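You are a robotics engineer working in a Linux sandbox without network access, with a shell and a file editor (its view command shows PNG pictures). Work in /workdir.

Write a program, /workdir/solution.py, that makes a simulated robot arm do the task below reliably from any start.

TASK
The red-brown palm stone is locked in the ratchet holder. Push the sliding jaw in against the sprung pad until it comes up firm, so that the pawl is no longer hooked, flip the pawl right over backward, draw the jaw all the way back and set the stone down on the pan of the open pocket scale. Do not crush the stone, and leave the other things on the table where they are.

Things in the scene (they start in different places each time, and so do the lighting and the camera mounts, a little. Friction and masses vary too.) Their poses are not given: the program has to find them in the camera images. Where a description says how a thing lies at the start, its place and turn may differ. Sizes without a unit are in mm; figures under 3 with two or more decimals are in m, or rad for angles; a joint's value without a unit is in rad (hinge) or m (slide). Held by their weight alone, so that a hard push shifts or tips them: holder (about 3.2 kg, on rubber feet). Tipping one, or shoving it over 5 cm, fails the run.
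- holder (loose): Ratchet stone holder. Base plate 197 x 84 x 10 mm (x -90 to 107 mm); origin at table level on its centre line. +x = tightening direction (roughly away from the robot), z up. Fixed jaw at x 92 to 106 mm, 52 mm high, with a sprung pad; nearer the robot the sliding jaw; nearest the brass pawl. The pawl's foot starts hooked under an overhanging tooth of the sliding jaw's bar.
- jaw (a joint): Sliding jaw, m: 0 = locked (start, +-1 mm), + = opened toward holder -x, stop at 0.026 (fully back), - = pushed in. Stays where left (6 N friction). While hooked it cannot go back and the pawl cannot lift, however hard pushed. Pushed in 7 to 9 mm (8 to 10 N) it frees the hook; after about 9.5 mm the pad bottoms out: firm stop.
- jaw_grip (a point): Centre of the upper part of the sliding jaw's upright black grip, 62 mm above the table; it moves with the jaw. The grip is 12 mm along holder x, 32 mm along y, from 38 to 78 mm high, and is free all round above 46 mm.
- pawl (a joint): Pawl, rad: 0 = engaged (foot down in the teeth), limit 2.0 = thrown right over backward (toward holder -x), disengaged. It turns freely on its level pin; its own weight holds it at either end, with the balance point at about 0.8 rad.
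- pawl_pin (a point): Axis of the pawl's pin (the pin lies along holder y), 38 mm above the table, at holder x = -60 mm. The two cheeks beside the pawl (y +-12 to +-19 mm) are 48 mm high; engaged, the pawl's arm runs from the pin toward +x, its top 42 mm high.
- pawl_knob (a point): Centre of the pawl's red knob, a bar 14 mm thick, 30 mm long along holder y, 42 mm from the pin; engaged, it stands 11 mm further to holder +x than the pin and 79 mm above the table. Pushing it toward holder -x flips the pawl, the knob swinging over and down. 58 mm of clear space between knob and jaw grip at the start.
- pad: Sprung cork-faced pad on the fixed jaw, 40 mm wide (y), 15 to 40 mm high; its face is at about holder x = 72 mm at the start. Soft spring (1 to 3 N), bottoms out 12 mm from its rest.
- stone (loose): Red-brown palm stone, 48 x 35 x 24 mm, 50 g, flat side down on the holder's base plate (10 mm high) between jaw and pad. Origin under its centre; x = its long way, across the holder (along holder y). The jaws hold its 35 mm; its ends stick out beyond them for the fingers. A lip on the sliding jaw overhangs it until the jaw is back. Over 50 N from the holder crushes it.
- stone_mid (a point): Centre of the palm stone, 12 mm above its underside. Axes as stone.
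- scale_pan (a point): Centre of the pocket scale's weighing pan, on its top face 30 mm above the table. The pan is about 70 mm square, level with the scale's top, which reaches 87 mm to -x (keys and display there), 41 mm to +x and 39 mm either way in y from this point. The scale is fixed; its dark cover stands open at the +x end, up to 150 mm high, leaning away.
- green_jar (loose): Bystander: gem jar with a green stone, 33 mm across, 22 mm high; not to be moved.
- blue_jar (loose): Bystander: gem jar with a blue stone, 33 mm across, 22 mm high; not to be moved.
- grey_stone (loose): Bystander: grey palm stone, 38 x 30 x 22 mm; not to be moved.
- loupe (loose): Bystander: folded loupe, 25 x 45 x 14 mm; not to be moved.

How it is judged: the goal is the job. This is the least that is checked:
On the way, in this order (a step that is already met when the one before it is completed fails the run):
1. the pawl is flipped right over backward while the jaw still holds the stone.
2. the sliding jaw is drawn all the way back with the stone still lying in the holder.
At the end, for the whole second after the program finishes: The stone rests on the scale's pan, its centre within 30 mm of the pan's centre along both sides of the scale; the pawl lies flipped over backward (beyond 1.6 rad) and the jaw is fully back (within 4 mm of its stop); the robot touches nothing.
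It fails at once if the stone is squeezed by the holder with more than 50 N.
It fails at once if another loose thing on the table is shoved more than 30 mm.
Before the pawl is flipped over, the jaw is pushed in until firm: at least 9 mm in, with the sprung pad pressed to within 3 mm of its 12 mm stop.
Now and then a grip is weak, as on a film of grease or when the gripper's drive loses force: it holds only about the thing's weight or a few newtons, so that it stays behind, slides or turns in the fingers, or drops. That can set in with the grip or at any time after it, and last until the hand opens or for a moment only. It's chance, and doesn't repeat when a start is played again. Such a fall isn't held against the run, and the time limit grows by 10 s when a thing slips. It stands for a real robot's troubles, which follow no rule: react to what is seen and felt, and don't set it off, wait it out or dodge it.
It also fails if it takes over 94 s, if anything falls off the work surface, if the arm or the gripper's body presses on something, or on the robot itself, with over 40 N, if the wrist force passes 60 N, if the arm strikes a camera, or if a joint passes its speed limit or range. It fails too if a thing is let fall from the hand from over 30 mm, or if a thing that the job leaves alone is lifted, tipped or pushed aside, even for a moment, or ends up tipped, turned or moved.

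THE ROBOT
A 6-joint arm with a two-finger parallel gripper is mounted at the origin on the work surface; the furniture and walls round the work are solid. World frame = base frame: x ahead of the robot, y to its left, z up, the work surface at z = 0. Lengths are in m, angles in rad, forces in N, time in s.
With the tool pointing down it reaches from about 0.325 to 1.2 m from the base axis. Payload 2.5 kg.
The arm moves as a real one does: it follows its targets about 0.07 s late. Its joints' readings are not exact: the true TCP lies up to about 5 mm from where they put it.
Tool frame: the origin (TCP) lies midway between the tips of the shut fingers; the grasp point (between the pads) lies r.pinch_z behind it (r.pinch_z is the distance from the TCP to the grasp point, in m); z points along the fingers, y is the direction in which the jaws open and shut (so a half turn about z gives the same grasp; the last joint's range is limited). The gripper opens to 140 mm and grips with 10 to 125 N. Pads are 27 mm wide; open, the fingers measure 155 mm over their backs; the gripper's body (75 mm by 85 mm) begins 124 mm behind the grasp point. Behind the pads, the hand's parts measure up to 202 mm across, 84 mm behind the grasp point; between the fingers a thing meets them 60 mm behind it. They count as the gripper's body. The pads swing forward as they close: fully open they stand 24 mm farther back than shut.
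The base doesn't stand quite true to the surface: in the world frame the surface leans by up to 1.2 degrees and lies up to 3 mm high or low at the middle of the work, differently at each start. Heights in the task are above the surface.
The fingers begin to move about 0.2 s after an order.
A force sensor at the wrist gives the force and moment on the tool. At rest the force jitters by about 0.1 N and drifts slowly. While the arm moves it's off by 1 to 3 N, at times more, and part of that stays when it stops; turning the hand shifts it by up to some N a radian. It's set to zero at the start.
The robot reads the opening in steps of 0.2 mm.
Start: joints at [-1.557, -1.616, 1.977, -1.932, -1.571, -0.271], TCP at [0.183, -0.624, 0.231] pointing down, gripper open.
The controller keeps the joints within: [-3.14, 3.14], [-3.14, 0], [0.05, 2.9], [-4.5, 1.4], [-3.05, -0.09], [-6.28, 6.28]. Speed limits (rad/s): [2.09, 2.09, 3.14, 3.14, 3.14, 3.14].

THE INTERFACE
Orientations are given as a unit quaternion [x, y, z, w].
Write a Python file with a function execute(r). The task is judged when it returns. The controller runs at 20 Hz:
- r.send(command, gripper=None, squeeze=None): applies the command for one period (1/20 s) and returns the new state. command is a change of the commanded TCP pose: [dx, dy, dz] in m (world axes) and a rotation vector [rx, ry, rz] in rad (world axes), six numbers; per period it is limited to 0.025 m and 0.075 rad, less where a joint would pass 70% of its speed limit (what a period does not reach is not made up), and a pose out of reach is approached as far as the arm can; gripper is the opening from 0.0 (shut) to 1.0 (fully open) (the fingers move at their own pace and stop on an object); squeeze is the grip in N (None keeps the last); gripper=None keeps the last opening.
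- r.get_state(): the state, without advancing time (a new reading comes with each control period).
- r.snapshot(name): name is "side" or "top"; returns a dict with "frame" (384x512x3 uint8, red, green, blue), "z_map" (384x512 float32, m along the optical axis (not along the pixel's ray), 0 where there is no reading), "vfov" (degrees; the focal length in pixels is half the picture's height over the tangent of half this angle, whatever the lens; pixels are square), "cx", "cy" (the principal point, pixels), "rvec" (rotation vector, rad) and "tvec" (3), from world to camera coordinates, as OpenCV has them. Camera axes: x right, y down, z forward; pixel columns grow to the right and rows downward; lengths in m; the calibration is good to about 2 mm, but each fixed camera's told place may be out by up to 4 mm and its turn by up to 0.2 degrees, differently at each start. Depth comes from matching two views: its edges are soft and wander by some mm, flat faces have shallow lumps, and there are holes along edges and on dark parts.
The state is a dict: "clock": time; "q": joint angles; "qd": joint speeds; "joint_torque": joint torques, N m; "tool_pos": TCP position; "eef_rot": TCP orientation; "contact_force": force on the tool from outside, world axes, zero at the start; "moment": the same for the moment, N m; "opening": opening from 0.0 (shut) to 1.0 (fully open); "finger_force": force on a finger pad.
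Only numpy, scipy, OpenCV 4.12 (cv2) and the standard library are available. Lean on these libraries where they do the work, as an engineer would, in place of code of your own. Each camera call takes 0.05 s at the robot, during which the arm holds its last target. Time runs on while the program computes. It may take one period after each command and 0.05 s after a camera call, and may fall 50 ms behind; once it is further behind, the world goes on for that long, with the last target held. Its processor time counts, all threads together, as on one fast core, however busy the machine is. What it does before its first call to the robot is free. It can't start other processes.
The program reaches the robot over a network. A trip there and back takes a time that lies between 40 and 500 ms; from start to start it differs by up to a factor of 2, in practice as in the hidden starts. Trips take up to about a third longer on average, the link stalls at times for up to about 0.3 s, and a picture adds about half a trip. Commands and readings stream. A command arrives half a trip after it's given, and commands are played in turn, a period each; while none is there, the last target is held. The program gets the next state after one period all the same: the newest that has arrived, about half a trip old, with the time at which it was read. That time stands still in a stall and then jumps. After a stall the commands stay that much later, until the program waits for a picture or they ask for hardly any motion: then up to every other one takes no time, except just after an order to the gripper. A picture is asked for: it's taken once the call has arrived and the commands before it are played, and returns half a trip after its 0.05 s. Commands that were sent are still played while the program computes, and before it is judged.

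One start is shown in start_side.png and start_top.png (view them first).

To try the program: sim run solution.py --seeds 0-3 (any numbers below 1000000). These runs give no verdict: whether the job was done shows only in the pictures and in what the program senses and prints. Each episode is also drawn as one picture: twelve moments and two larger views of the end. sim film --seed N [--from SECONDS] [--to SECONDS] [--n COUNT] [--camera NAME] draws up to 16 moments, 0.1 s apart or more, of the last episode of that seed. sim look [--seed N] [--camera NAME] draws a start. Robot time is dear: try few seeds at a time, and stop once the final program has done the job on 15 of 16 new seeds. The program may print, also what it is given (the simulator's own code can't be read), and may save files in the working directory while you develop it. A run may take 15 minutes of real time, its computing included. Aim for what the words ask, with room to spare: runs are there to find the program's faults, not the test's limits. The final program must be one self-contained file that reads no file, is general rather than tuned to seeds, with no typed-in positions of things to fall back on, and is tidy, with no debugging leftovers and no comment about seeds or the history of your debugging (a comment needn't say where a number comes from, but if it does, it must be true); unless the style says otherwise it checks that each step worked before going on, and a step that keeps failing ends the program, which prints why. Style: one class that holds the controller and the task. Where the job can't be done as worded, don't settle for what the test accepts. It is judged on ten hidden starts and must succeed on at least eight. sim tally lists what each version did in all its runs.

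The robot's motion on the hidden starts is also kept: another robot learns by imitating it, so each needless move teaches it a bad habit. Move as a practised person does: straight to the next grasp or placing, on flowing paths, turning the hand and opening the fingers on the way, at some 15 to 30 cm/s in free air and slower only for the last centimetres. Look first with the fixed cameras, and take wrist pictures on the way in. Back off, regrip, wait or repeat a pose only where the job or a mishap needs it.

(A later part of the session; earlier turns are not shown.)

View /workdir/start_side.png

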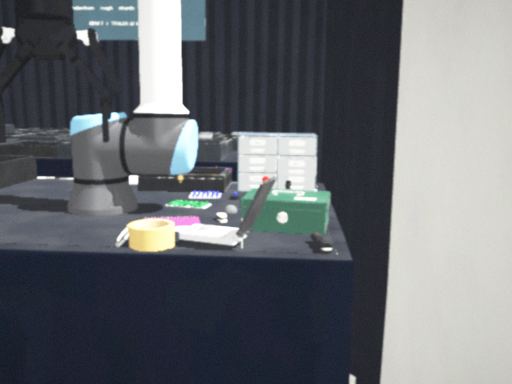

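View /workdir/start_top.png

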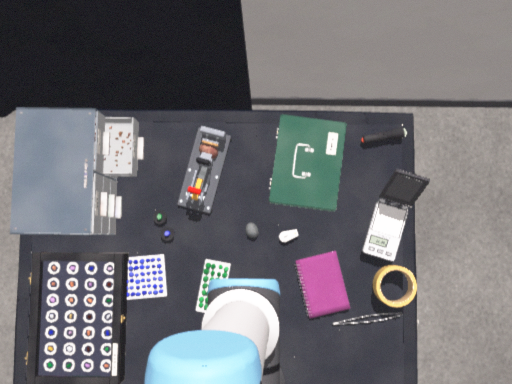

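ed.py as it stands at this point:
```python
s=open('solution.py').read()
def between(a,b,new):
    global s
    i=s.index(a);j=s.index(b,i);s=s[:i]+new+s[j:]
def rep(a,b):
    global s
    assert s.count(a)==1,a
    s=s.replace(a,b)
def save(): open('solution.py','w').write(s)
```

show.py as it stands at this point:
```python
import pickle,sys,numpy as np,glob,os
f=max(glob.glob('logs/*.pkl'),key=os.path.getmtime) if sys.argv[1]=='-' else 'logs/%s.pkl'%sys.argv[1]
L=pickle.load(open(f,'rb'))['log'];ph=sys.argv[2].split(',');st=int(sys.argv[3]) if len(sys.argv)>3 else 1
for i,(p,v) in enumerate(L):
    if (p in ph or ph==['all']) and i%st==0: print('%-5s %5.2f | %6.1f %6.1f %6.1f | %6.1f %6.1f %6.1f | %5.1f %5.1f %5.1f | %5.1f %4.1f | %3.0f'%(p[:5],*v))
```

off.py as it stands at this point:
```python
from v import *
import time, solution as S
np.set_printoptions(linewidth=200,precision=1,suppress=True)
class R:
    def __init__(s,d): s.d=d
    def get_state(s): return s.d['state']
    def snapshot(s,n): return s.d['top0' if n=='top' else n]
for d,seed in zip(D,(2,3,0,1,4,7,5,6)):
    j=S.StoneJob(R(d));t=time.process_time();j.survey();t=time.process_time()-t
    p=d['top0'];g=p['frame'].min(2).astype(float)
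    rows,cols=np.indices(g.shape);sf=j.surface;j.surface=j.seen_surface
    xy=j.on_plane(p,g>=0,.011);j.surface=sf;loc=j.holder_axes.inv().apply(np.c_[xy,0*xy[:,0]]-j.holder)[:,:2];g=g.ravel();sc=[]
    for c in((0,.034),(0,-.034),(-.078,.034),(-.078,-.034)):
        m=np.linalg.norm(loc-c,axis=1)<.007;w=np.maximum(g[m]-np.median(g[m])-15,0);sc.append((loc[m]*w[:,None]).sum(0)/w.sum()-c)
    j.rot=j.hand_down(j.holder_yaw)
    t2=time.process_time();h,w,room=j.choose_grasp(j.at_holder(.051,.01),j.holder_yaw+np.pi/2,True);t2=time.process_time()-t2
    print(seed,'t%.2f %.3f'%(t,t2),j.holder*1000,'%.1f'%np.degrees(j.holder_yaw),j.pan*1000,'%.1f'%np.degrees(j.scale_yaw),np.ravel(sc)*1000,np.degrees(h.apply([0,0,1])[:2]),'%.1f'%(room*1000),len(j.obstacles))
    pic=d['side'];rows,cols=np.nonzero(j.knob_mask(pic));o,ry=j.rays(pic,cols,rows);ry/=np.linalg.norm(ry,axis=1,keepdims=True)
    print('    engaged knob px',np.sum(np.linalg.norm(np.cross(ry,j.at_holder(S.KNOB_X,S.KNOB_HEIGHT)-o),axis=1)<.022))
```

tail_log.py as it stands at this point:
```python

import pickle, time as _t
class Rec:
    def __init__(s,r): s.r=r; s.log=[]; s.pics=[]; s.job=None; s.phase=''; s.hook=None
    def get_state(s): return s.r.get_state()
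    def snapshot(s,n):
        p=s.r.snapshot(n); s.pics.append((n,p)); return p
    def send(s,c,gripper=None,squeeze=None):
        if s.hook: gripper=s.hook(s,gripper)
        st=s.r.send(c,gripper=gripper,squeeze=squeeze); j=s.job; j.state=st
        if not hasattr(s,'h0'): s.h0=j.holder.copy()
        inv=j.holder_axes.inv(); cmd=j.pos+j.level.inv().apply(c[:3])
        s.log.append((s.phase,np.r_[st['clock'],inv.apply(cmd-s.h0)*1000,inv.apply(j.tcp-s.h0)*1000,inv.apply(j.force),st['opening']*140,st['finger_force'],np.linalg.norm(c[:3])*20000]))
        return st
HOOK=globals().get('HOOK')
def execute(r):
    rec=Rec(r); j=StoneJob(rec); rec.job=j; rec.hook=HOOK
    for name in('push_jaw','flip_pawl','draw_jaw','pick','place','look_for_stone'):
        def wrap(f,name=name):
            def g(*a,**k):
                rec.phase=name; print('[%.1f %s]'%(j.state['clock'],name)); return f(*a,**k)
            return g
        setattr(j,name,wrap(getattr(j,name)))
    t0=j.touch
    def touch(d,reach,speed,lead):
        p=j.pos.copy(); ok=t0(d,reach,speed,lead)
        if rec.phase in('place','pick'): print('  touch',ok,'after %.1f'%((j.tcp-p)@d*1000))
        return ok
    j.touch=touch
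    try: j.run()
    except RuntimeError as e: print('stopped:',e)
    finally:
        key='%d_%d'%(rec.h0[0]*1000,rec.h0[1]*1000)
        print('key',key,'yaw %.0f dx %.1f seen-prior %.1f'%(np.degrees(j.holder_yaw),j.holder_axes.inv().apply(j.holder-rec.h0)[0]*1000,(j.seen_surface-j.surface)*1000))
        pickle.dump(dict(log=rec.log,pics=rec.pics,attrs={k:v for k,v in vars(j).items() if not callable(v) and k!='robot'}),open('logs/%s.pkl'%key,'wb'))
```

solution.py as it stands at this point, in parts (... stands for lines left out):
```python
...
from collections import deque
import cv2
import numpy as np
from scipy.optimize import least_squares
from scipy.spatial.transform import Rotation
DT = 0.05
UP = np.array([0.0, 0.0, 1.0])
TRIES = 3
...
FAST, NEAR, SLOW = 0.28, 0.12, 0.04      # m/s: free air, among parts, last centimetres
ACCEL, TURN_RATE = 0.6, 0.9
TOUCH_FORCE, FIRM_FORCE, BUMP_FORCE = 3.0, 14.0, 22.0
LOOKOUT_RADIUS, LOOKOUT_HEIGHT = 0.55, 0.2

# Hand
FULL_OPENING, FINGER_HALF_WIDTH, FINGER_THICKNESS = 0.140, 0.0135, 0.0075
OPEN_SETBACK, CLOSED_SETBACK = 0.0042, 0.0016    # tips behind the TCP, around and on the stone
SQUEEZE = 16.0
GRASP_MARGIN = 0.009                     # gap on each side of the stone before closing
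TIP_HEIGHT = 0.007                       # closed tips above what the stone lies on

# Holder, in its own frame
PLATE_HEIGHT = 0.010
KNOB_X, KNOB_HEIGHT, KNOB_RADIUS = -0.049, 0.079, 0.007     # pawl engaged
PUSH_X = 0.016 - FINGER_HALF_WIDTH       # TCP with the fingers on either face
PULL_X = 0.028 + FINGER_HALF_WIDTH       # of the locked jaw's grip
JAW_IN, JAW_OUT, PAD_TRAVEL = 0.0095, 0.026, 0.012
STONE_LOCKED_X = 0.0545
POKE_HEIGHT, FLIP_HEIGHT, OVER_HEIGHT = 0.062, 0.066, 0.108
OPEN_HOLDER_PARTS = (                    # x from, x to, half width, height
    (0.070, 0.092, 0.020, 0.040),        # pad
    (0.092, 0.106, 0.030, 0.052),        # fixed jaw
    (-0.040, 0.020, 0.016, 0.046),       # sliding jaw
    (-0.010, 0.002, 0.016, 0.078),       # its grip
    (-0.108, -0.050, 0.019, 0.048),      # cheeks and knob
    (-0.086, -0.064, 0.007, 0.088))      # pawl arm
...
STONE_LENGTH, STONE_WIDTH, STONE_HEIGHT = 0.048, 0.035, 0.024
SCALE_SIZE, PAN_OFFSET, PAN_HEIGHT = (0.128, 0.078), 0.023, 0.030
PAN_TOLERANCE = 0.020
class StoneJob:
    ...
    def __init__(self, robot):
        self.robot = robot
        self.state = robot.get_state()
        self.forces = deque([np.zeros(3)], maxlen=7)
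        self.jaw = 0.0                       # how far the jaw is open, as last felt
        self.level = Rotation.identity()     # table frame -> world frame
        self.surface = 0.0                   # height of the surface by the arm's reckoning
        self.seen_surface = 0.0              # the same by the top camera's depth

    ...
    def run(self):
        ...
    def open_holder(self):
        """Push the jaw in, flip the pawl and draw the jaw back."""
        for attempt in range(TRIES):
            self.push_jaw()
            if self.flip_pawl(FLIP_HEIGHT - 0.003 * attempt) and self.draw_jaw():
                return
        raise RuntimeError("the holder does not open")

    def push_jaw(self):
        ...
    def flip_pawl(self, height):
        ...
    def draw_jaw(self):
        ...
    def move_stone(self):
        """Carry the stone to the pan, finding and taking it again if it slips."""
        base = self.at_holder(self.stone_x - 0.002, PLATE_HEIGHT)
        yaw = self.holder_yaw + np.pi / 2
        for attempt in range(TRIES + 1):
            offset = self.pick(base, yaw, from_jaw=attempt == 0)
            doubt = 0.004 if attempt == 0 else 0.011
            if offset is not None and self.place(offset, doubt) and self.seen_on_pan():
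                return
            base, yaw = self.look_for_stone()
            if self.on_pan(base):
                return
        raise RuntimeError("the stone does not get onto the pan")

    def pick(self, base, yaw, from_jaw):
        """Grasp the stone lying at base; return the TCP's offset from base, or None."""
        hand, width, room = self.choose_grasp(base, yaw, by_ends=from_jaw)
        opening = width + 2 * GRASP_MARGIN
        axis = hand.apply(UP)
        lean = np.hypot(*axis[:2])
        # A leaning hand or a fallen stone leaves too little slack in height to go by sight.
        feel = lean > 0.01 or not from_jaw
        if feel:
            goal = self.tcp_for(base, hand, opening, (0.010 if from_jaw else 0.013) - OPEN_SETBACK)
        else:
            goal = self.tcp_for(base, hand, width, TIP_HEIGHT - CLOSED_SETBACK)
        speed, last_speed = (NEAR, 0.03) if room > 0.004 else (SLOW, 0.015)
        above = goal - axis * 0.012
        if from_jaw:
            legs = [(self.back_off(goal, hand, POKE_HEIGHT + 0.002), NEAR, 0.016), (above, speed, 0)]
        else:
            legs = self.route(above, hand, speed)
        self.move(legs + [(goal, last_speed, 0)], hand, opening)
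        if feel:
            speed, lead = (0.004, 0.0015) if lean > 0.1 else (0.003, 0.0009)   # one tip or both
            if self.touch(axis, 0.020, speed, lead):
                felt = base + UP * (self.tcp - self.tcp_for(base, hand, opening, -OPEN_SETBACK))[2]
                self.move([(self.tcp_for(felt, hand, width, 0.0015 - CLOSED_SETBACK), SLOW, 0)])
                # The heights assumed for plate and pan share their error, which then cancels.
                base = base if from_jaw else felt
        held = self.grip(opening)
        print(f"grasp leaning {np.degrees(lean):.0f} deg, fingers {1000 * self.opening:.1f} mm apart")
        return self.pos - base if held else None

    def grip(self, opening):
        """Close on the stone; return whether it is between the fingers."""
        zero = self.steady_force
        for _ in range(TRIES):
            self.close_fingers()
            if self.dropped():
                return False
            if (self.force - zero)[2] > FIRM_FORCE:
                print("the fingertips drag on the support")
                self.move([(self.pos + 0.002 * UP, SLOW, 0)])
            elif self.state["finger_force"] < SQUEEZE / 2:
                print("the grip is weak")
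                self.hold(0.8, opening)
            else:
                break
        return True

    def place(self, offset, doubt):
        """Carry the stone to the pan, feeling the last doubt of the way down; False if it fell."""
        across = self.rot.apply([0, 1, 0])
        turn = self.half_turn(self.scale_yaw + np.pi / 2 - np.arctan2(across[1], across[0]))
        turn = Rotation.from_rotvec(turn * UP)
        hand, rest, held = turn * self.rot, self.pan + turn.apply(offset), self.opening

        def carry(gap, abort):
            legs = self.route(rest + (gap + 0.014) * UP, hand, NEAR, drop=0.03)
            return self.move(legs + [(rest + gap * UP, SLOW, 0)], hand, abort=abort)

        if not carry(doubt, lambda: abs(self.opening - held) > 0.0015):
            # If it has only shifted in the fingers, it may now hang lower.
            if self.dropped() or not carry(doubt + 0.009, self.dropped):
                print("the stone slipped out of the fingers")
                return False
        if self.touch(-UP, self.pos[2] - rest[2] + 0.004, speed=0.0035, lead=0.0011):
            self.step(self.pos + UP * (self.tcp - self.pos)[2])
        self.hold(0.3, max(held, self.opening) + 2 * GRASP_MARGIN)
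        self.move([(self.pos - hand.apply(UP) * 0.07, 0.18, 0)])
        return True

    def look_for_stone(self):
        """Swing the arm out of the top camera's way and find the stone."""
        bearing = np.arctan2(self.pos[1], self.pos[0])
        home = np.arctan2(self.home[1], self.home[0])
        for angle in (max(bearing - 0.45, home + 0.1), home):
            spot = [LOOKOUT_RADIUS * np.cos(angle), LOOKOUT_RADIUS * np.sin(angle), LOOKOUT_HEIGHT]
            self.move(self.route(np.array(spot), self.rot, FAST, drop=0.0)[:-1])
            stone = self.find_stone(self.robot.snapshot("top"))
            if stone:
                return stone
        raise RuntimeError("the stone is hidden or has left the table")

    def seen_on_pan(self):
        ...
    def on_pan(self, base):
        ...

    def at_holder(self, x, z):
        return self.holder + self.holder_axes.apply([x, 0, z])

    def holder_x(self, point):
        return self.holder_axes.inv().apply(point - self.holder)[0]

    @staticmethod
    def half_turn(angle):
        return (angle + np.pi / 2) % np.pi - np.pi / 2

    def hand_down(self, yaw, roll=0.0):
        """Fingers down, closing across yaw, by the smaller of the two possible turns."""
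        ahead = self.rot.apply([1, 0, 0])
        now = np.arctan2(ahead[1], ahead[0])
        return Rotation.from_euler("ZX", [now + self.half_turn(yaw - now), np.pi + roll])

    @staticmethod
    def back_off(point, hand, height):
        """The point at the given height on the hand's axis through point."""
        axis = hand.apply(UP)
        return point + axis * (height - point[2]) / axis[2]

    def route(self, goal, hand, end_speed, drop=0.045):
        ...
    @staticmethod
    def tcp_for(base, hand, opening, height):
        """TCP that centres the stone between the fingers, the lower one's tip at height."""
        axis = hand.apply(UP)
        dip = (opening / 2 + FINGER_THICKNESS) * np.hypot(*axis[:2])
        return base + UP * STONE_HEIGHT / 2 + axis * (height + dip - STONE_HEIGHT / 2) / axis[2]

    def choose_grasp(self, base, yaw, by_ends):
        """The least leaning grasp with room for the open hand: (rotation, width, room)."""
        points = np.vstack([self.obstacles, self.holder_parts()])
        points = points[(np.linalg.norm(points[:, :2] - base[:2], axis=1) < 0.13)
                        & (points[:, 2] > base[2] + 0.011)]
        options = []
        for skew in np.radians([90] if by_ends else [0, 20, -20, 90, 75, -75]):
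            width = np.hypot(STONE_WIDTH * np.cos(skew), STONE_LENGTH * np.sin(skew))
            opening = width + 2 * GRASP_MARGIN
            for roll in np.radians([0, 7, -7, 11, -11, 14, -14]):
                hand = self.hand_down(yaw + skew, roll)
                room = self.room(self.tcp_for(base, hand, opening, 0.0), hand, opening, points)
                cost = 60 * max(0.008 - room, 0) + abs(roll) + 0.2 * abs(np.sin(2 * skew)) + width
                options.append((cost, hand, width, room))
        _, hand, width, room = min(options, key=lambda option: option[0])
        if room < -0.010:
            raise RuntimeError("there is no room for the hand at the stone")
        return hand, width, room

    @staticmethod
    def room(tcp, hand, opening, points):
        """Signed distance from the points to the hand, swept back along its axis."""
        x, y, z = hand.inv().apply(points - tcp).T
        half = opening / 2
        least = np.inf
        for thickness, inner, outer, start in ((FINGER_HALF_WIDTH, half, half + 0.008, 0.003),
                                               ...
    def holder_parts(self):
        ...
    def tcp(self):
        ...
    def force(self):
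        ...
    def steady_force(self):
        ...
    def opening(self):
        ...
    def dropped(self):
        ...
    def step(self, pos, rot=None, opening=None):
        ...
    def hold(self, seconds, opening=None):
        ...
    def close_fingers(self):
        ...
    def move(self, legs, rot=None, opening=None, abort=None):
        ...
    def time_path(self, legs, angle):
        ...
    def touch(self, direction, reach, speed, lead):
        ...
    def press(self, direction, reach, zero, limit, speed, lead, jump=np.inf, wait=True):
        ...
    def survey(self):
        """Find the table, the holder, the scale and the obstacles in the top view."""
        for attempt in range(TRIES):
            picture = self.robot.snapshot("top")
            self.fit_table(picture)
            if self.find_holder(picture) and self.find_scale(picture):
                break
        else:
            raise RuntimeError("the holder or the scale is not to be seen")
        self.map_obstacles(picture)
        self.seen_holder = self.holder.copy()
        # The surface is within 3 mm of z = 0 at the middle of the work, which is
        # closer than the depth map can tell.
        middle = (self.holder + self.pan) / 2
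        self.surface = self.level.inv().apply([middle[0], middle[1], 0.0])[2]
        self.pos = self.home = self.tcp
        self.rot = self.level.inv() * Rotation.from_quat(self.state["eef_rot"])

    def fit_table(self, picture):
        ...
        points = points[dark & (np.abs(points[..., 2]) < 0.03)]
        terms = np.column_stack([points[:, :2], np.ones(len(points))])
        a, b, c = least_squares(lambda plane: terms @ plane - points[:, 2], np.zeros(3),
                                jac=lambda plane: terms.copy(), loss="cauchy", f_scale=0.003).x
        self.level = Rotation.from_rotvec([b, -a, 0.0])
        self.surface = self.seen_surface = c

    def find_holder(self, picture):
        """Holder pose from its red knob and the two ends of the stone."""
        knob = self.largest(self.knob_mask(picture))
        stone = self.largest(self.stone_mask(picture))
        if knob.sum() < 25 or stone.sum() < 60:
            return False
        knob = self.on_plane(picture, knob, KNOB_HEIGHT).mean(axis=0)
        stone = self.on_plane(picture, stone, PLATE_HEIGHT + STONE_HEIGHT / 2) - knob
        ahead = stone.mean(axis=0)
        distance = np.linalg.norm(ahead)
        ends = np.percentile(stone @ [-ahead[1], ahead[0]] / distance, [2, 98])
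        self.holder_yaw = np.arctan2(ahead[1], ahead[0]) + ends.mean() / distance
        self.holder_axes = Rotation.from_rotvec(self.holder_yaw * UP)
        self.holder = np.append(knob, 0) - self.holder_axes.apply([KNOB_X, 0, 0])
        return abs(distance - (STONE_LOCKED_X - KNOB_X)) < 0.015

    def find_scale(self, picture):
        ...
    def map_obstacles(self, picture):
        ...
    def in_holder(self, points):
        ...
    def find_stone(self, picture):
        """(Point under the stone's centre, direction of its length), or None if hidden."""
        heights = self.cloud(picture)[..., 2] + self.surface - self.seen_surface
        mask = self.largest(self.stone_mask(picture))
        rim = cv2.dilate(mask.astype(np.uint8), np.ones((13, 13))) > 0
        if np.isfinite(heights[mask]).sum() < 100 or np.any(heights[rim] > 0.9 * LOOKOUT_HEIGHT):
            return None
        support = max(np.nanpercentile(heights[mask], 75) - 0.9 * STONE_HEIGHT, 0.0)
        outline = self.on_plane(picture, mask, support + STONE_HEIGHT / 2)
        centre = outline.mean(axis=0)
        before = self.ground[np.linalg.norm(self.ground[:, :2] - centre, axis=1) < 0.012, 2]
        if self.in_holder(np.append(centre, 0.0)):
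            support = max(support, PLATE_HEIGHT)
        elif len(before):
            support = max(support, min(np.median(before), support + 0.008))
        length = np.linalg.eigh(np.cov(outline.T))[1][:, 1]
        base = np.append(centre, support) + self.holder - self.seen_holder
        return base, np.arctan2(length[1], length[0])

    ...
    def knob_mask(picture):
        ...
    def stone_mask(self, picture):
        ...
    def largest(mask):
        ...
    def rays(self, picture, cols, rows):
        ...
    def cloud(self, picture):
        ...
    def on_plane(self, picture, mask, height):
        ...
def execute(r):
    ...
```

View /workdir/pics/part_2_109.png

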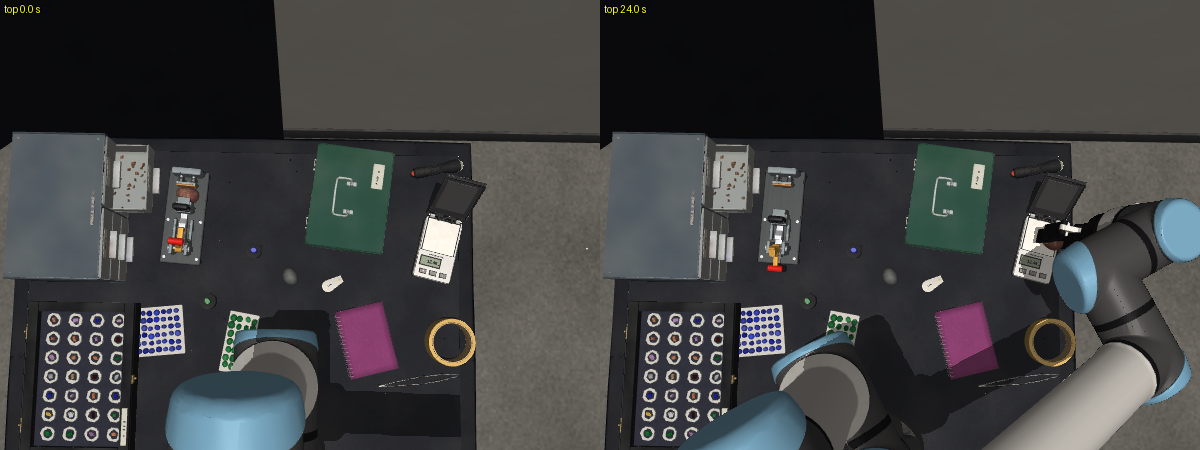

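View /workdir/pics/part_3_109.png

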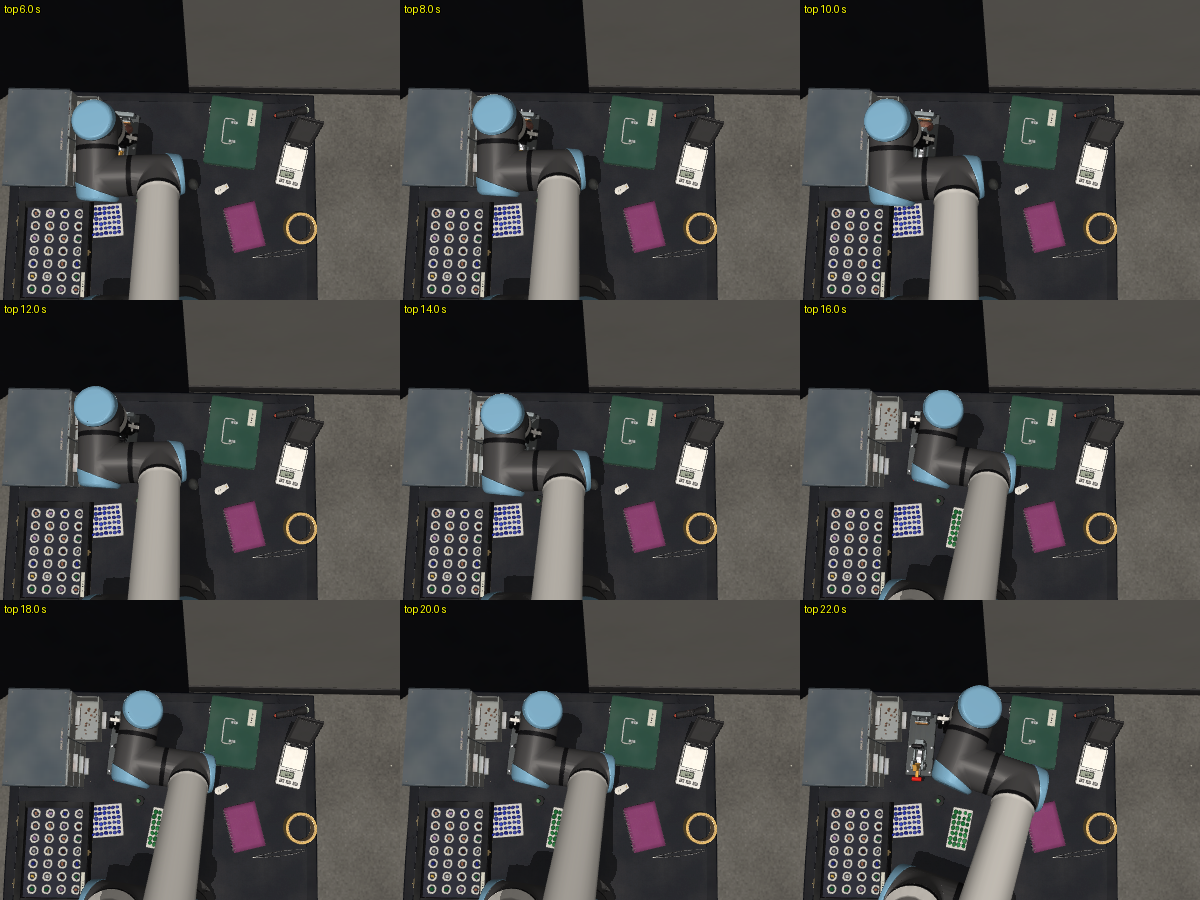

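```bash
cd /workdir; cat > edit5.py <<'E'
from ed import *
import ed
between('OPEN_SETBACK, CLOSED','# Holder, in','''PAD_SWING = 0.024                        # the tips stand this far back when fully open
SQUEEZE = 16.0
WIDE_GAP, NARROW_GAP = 0.013, 0.009      # on each side of the stone before closing
TIP_HEIGHT = 0.0075                      # closed tips above the plate when going by sight

''')
rep('''        self.surface = 0.0                   # height of the surface by the arm's reckoning
        self.seen_surface = 0.0              # the same by the top camera's depth
''','''        self.surface = 0.0                   # height of the surface under the arm's base
        self.depth_scale = 1.0               # correction of the top camera's depth
''')
rep('doubt = 0.004 if','doubt = 0.005 if')
between('    def pick','    def grip','''    def pick(self, base, yaw, from_jaw):
        """Grasp the stone lying at base; return the TCP's offset from base, or None."""
        hand, width, opening, room = self.choose_grasp(base, yaw, by_ends=from_jaw)
        axis = hand.apply(UP)
        lean = np.hypot(*axis[:2])
        # A leaning hand or a fallen stone leaves too little slack in height to go by sight.
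        feel = lean > 0.01 or not from_jaw
        if feel:
            goal = self.tcp_for(base, hand, opening, 0.0105 if from_jaw else 0.013)
        else:
            goal = self.tcp_for(base, hand, width, TIP_HEIGHT)
        speed, last_speed = (NEAR, 0.03) if room > 0.004 else (SLOW, 0.015)
        above = goal - axis * 0.012
        if from_jaw:
            legs = [(self.back_off(goal, hand, POKE_HEIGHT + 0.002), NEAR, 0.016), (above, speed, 0)]
        else:
            legs = self.route(above, hand, speed)
        self.move(legs + [(goal, last_speed, 0)], hand, opening)
        if feel:
            felt = self.feel_support(base, opening, at_edge=from_jaw)
            self.move([(self.tcp_for(felt, hand, width, 0.0015), SLOW, 0)])
            # The places assumed for plate and pan share their error, which then cancels.
            base = base if from_jaw else felt
        held = self.grip(opening)
        print(f"grasp leaning {np.degrees(lean):.0f} deg, fingers {1000 * self.opening:.1f} mm apart")
        return self.pos - base if held else None

    def feel_support(self, base, opening, at_edge):
        """Lower the open fingers onto what the stone lies on; return base as felt."""
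        start, axis = self.pos, self.rot.apply(UP)
        lean = np.hypot(*axis[:2])
        speed, lead = (0.004, 0.0015) if lean > 0.1 else (0.003, 0.0009)   # two tips are stiffer
        touched = self.touch(axis, 0.0125 if at_edge else 0.020, speed, lead)
        if at_edge and not touched:
            print("the lower finger has missed the plate")
            inward = axis * [1, 1, 0] / lean * 0.007
            self.move([(start, SLOW, 0.002), (start + inward, SLOW, 0)])
            base = base + inward
            touched = self.touch(axis, 0.018, speed, lead)
        if not touched:
            print("no support was felt beside the stone")
            return base
        return base + UP * (self.tcp - self.tcp_for(base, self.rot, opening, 0.0))[2]

''')
rep('self.opening) + 2 * GRASP_MARGIN','self.opening) + 2 * NARROW_GAP')
rep('''        dip = (opening / 2 + FINGER_THICKNESS) * np.hypot(*axis[:2])
''','''        dip = ((opening / 2 + FINGER_THICKNESS) * np.hypot(*axis[:2])
               - PAD_SWING * (opening / FULL_OPENING) ** 2.4)
''')
between('    def choose_grasp','    @staticmethod\n    def room','''    def choose_grasp(self, base, yaw, by_ends):
        """The plainest grasp with room for the hand: (rotation, width, opening, room)."""
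        points = np.vstack([self.obstacles, self.holder_parts()])
        points = points[(np.linalg.norm(points[:, :2] - base[:2], axis=1) < 0.13)
                        & (points[:, 2] > base[2] + 0.011)]
        rolls = np.radians([0, 7, -7, 11, -11, 14, -14])
        options = []
        for skew in np.radians([90] if by_ends else [0, 20, -20, 90, 75, -75]):
            width = np.hypot(STONE_WIDTH * np.cos(skew), STONE_LENGTH * np.sin(skew))
            for roll, gap in [(0.0, WIDE_GAP)] + [(roll, NARROW_GAP) for roll in rolls]:
                hand, opening = self.hand_down(yaw + skew, roll), width + 2 * gap
                room = self.room(self.tcp_for(base, hand, opening, 0.004), hand, opening, points)
                cost = (60 * max(0.008 - room, 0) + abs(roll) + 0.2 * abs(np.sin(2 * skew))
                        + width - gap)
                options.append((cost, hand, width, opening, room))
        _, hand, width, opening, room = min(options, key=lambda option: option[0])
        if room < -0.010:
            raise RuntimeError("there is no room for the hand at the stone")
        return hand, width, opening, room

''')
between('        for attempt in range(TRIES):\n            picture','    def find_holder','''        for _ in range(TRIES):
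            picture = self.robot.snapshot("top")
            self.fit_table(picture)
            picture = self.corrected(picture)
            if self.find_holder(picture) and self.find_scale(picture):
                break
        else:
            raise RuntimeError("the holder or the scale is not to be seen")
        self.map_obstacles(picture)
        self.seen_holder = self.holder.copy()
        self.pos = self.home = self.tcp
        self.rot = self.level.inv() * Rotation.from_quat(self.state["eef_rot"])

    def fit_table(self, picture):
        """Take the table's lean from the depth map, and the map's scale from the table.

        In the middle of the view the surface is within a few mm of the world's z = 0,
        which is closer than the depth map can tell.
        """
        self.level, self.surface = Rotation.identity(), 0.0
        camera, ray = self.rays(picture, picture["cx"], picture["cy"])
        middle = camera - ray * camera[2] / ray[2]
        points = self.cloud(picture)[::5, ::5] - middle
        dark = picture["frame"][::5, ::5].max(axis=2) < 130
        points = points[dark & (np.abs(points[..., 2]) < 0.03)]
        terms = np.column_stack([points[:, :2], np.ones(len(points))])
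        a, b, c = least_squares(lambda plane: terms @ plane - points[:, 2], np.zeros(3),
                                jac=lambda plane: terms.copy(), loss="cauchy", f_scale=0.003).x
        self.level = Rotation.from_rotvec([b, -a, 0.0])
        self.surface = self.level.inv().apply(middle)[2]
        self.depth_scale = camera[2] / (camera[2] - c)

    def corrected(self, picture):
        return {**picture, "z_map": picture["z_map"] * self.depth_scale}

''')
rep('self.find_stone(self.robot.snapshot("top"))','self.find_stone(self.corrected(self.robot.snapshot("top")))')
rep(' + self.surface - self.seen_surface','')
save()
E
python3 edit5.py; sed -i 's/j.surface=j.seen_surface/j.surface=sf/; s/h,w,room=/h,w,op,room=/; s/len(j.obstacles))/op)/' off.py; python3 off.py | grep -v engaged
sed -i 's/(j.seen_surface-j.surface)\*1000/(j.depth_scale-1)*1390/' tail_log.py
cat solution.py tail_log.py > dev.py; for s in 109 7; do sim run dev.py --seeds $s; done
```

```text
2 t0.05 0.014 [516.  139.7   0. ] -5.7 [ 423.  -344.5   30. ] 0.9 [ 0.5 -0.6 -0.  -0.5  0.5 -0.1 -0.2  0.1] [-0. -0.] 17.9 0.074
3 t0.15 0.002 [516.1  90.3   0. ] 21.2 [ 408.4 -331.2   30. ] 358.5 [-0.2  0.8  0.8  0.2  0.6  0.   0.5  0.2] [-0.  0.] 17.9 0.074
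0 t0.13 0.014 [499.8 147.    0. ] 14.5 [ 441.8 -362.4   30. ] 340.8 [ 1.9 -0.2 -0.1 -0.4  1.4  1.5 -0.4  1. ] [ 0. -0.] 10.9 0.074
1 t0.13 0.014 [485.3  79.3   0. ] -13.8 [ 431.9 -318.2   30. ] 4.7 [ 0.2  0.5  0.9  0.3  0.  -1.   1.  -0.7] [-0. -0.] 17.9 0.074
4 t0.15 0.014 [517.  158.1   0. ] -18.4 [ 439.  -325.5   30. ] 4.6 [-0.3  1.2  1.8  1.4  0.1 -0.6  1.4 -0.9] [-0. -0.] 17.9 0.074
7 t0.17 0.014 [503.  202.2   0. ] 5.9 [ 404.8 -341.3   30. ] 354.3 [ 0.9 -0.9  0.2 -1.2  0.3 -0.2  0.9 -0.2] [-1.4 13.8] -1.0 0.066
5 t0.13 0.002 [508.1 112.9   0. ] -21.0 [ 427.1 -336.5   30. ] 10.7 [-0.6  0.8  1.2  0.7 -0.2 -1.2  1.5 -1.1] [-0. -0.] 17.9 0.074
6 t0.11 0.014 [506.6 176.3   0. ] -2.4 [ 386.4 -306.6   30. ] 10.8 [ 0.7  0.1  0.2 -0.   0.7  0.4  0.2  0.2] [-0. -0.] 7.0 0.066
seed 109: ran (42.55 s)
  peaks (forces smoothed over 0.04 s; joint_speed as a share of its limit): {'wrist_N': 34.51, 'joint_speed': 0.38}
  printed:
    [0.0 push_jaw]
    jaw firm, 13.2 mm in
    [7.6 flip_pawl]
    [10.2 draw_jaw]
    jaw drawn back to 26.3 mm
    [13.4 pick]
      touch False after 12.5
    the lower finger has missed the plate
      touch True after 5.5
    grasp leaning 14 deg, fingers 44.0 mm apart
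    [23.3 place]
    the stone slipped out of the fingers
    [24.1 look_for_stone]
    stone seen at [-53. 528. -20.] mm from the pan's centre
    [25.9 pick]
      touch True after 7.8
    grasp leaning 7 deg, fingers 31.4 mm apart
    [32.6 place]
      touch True after 6.9
    stone seen at [-4. 12. -5.] mm from the pan's centre
    key 477_193 yaw -7 dx 2.8 seen-prior 9.4
seed 109 drawn, picture: /workdir/pics/film_31_109.png
1 run
seed 7: ran (25.4 s)
  peaks (forces smoothed over 0.04 s; joint_speed as a share of its limit): {'wrist_N': 31.21, 'joint_speed': 0.36}
  printed:
    [0.0 push_jaw]
    jaw firm, 13.6 mm in
    [6.9 flip_pawl]
    [9.6 draw_jaw]
    jaw drawn back to 25.5 mm
    [12.4 pick]
      touch True after 9.1
    grasp leaning 14 deg, fingers 43.7 mm apart
    [17.7 place]
      touch True after 1.7
    stone seen at [-5.  1. -1.] mm from the pan's centre
    key 502_202 yaw 6 dx -0.4 seen-prior 7.5
seed 7 drawn, picture: /workdir/pics/film_32_7.png
1 run
```

```bash
cd /workdir; python3 show.py 477_193 all 1 | awk '$2>22.3&&$2<24.5'; python3 - <<'E'
import pickle,cv2,numpy as np
P=pickle.load(open('logs/477_193.pkl','rb'))['pics']
cv2.imwrite('a.png',np.hstack([cv2.resize(P[i][1]['frame'][115:245,100:210,::-1],None,fx=5,fy=5,interpolation=cv2.INTER_CUBIC) for i in(0,2)]))
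E
python3 show.py 477_193 all 2 | awk '$2>31&&$2<33'
```

View /workdir/a.png

View /workdir/pics/film_31_109.png

```text
pick  22.33 |   56.6    7.5   19.9 |   56.6    7.2   21.1 |  -0.1  -1.6   2.1 |  66.0  1.1 |   3
pick  22.38 |   56.6    7.6   19.7 |   56.6    7.2   21.0 |  -1.1  -2.1   4.1 |  66.0  2.2 |   4
pick  22.44 |   56.6    7.7   20.3 |   56.7    7.2   20.9 |  -2.6  -3.1   7.0 |  66.0  3.7 |  13
pick  22.49 |   56.6    8.0   21.9 |   56.7    7.3   20.8 |  -4.4  -4.1  10.9 |  66.0  5.7 |  32
pick  22.53 |   56.6    8.2   22.5 |   56.8    7.3   20.7 |  -6.0  -5.1  14.4 |  66.0  7.5 |  13
pick  22.58 |   56.6    8.2   22.5 |   56.8    7.3   20.6 |  -8.0  -6.2  18.9 |  66.0  9.8 |   0
pick  22.63 |   56.6    8.2   22.5 |   56.8    7.3   20.5 | -10.3  -7.0  22.9 |  66.0 11.8 |   0
pick  22.65 |   56.6    8.2   22.5 |   56.9    7.3   20.5 | -10.8  -7.4  23.8 |  66.0 12.3 |   0
pick  22.70 |   56.6    8.2   22.5 |   56.9    7.3   20.4 | -11.9  -7.7  25.7 |  66.0 13.2 |   0
pick  22.78 |   56.6    8.2   22.5 |   56.9    7.3   20.4 | -13.5  -9.1  29.3 |  66.0 15.2 |   0
pick  22.83 |   56.6    8.2   22.5 |   56.8    7.4   20.7 |  -7.9  -7.5  16.2 |  66.0  8.8 |   0
pick  22.87 |   56.6    8.2   22.5 |   56.7    7.6   21.1 |  -0.8  -5.0   1.6 |  66.0  1.5 |   0
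pick  22.90 |   56.6    8.2   22.5 |   56.6    7.9   21.8 |   0.2  -0.8   0.3 |  66.0  0.0 |   0
pick  22.95 |   56.6    8.2   22.5 |   56.7    8.1   22.4 |   0.4  -0.9   0.7 |  66.0  0.0 |   0
pick  22.96 |   56.6    8.2   22.5 |   56.7    8.1   22.5 |   0.3  -0.7   0.4 |  66.0  0.0 |   0
pick  23.09 |   56.6    8.2   22.5 |   56.6    8.2   22.5 |   0.4  -0.9  -0.2 |  66.0  0.0 |   0
pick  23.13 |   56.6    8.2   22.5 |   56.6    8.2   22.5 |   0.4  -0.7  -0.2 |  63.7  0.0 |   0
pick  23.18 |   56.6    8.2   22.5 |   56.6    8.2   22.5 |   0.3  -0.8  -0.2 |  51.9  0.0 |   0
pick  23.23 |   56.6    8.2   22.5 |   56.6    8.2   22.5 |  -1.0  -1.8   5.6 |  44.0 15.8 |   0
pick  23.27 |   56.6    8.2   22.5 |   56.7    8.2   22.6 |  -0.5  -1.0   3.3 |  44.0 15.4 |   0
pick  23.32 |   56.6    8.2   22.5 |   56.7    8.2   22.6 |  -0.4  -0.9   3.2 |  44.0 15.4 |   0
place 23.39 |   56.6    8.0   23.2 |   56.7    8.2   22.6 |  -0.3  -1.0   3.4 |  44.0 15.5 |  16
place 23.44 |   56.6    7.5   25.4 |   56.8    8.2   22.6 |  -0.4  -0.8   3.2 |  44.0 15.7 |  44
place 23.45 |   56.6    6.6   28.9 |   56.8    8.2   22.6 |  -0.2  -0.8   3.0 |  44.0 15.7 |  72
place 23.48 |   56.6    5.3   33.8 |   56.8    8.2   22.6 |  -0.2  -0.8   3.1 |  44.0 15.7 | 102
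place 23.53 |   56.6    3.8   40.2 |   56.8    8.2   22.6 |  -0.1  -0.8   3.0 |  44.0 15.7 | 131
place 23.53 |   56.6    1.8   48.0 |   56.8    8.2   22.6 |  -0.1  -0.8   3.0 |  44.0 15.7 | 160
place 23.68 |   56.6   -0.3   56.6 |   56.8    8.2   22.6 |  -0.1  -0.8   3.3 |  44.0 15.7 | 177
place 23.73 |   56.6   -2.5   65.2 |   56.7    8.1   22.8 |  -0.0  -0.3   1.3 |  44.0 15.4 | 178
place 23.78 |   56.6   -4.6   73.8 |   56.5    7.9   23.8 |   0.2  -0.3   1.1 |  43.5 15.3 | 178
place 23.83 |   56.6   -6.8   82.4 |   56.7    7.5   25.3 |   0.4  -1.1   3.8 |  28.7 12.8 | 178
place 23.88 |   56.6   -9.0   90.0 |   57.3    6.9   28.3 |   7.5   0.9   4.1 |  23.4 15.2 | 158
place 23.93 |   56.5  -11.5   96.6 |   57.8    6.0   32.0 |  10.2   2.2   5.4 |  20.7 15.6 | 142
place 23.98 |   56.4  -14.2  102.1 |   58.3    4.5   38.0 |   4.4  -1.0   4.6 |   6.0  1.9 | 122
place 24.02 |   56.4  -16.6  106.2 |   57.0    2.8   44.2 |   0.3   0.1  -1.1 |   0.2  0.0 |  95
place 24.04 |   56.3  -18.6  109.0 |   56.7    2.1   46.6 |   0.2  -0.4  -1.6 |   0.0  0.0 |  69
place 24.09 |   56.3  -19.9  110.8 |   56.5    0.1   54.7 |  -0.2  -1.0  -0.2 |   0.0  0.0 |  45
place 24.14 |   56.2  -20.6  111.7 |   56.5   -2.0   63.3 |   0.8  -1.5  -0.4 |   0.0  0.0 |  22
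look_ 24.21 |   56.2  -20.8  112.4 |   56.6   -4.9   74.8 |   1.6  -1.5  -1.0 |   0.0  0.0 |  15
look_ 24.26 |   56.2  -21.4  114.6 |   56.7   -7.0   83.2 |   0.2  -2.3   0.0 |   0.0  0.0 |  45
look_ 24.34 |   56.2  -22.3  118.2 |   56.7  -11.0   95.2 |   0.5  -0.4   0.3 |   0.0  0.0 |  74
look_ 24.39 |   56.2  -23.5  123.2 |   56.7  -13.6  101.0 |   0.4  -0.2   0.7 |   0.0  0.0 | 104
look_ 24.40 |   56.2  -25.1  129.7 |   56.7  -14.0  101.8 |   0.3  -0.0   0.8 |   0.0  0.0 | 133
look_ 24.45 |   56.2  -27.1  137.6 |   56.7  -16.4  106.0 |   1.3  -0.8   1.4 |   0.0  0.0 | 163
pick  31.05 |   40.5   -1.1   17.4 |   40.5   -1.2   18.8 |   0.5  -0.8   0.3 |  54.8  0.0 |   1
pick  31.11 |   40.5   -1.1   17.2 |   40.5   -1.2   18.6 |   0.6  -1.1   0.4 |  54.8  0.0 |   2
pick  31.23 |   40.4   -1.0   16.9 |   40.5   -1.2   18.1 |   0.5  -0.5   0.3 |  54.8  0.0 |   4
pick  31.33 |   40.4   -1.0   16.5 |   40.5   -1.1   17.7 |   0.6  -0.7   0.2 |  54.8  0.0 |   4
pick  31.46 |   40.4   -0.9   16.1 |   40.5   -1.1   17.3 |   0.9  -0.8   0.6 |  54.8  0.2 |   4
pick  31.54 |   40.4   -0.9   15.8 |   40.5   -1.1   17.2 |  -0.1  -1.2   2.4 |  54.8  1.0 |   3
pick  31.62 |   40.4   -0.9   15.6 |   40.6   -1.0   17.0 |  -2.1  -2.1   6.7 |  54.8  3.4 |   1
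pick  31.74 |   40.4   -0.7   18.2 |   40.7   -1.0   16.7 |  -7.0  -4.0  16.9 |  54.8  8.5 |  36
pick  31.86 |   40.4   -0.6   18.9 |   40.8   -1.0   16.5 | -11.8  -6.2  27.0 |  54.8 13.6 |   0
pick  31.95 |   40.4   -0.6   18.9 |   40.8   -1.0   16.4 | -13.8  -6.8  30.6 |  54.8 15.4 |   0
pick  32.05 |   40.4   -0.6   18.9 |   40.8   -1.0   16.5 | -11.3  -5.8  23.9 |  54.8 12.1 |   0
pick  32.12 |   40.4   -0.6   18.9 |   40.4   -0.8   17.7 |   0.4  -0.7   0.2 |  54.8  0.0 |   0
pick  32.18 |   40.4   -0.6   18.9 |   40.5   -0.6   18.7 |   0.5  -0.5   0.2 |  54.8  0.0 |   0
pick  32.36 |   40.4   -0.6   18.9 |   40.4   -0.6   19.0 |  -0.1   1.8   1.5 |  50.7  0.7 |   0
pick  32.46 |   40.4   -0.6   18.9 |   40.5   -0.6   19.1 |  -0.6  -0.9   5.0 |  31.4 16.2 |   0
pick  32.56 |   40.4   -0.6   18.9 |   40.6   -0.6   19.1 |  -0.3  -1.4   3.6 |  31.4 16.1 |   0
place 32.63 |   40.4   -1.0   21.9 |   40.6   -0.6   19.1 |  -0.2  -1.1   3.5 |  31.4 16.1 |  44
place 32.74 |   40.6   -2.0   30.6 |   40.6   -0.6   19.1 |  -0.2  -1.0   3.7 |  31.4 16.1 | 102
place 32.85 |   40.9   -3.8   45.1 |   40.6   -0.6   19.1 |  -0.1  -1.2   3.6 |  31.4 16.1 | 161
place 32.95 |   41.3   -5.9   62.7 |   40.5   -0.7   19.3 |   0.5  -1.0  -0.7 |  31.4 15.8 | 178
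```

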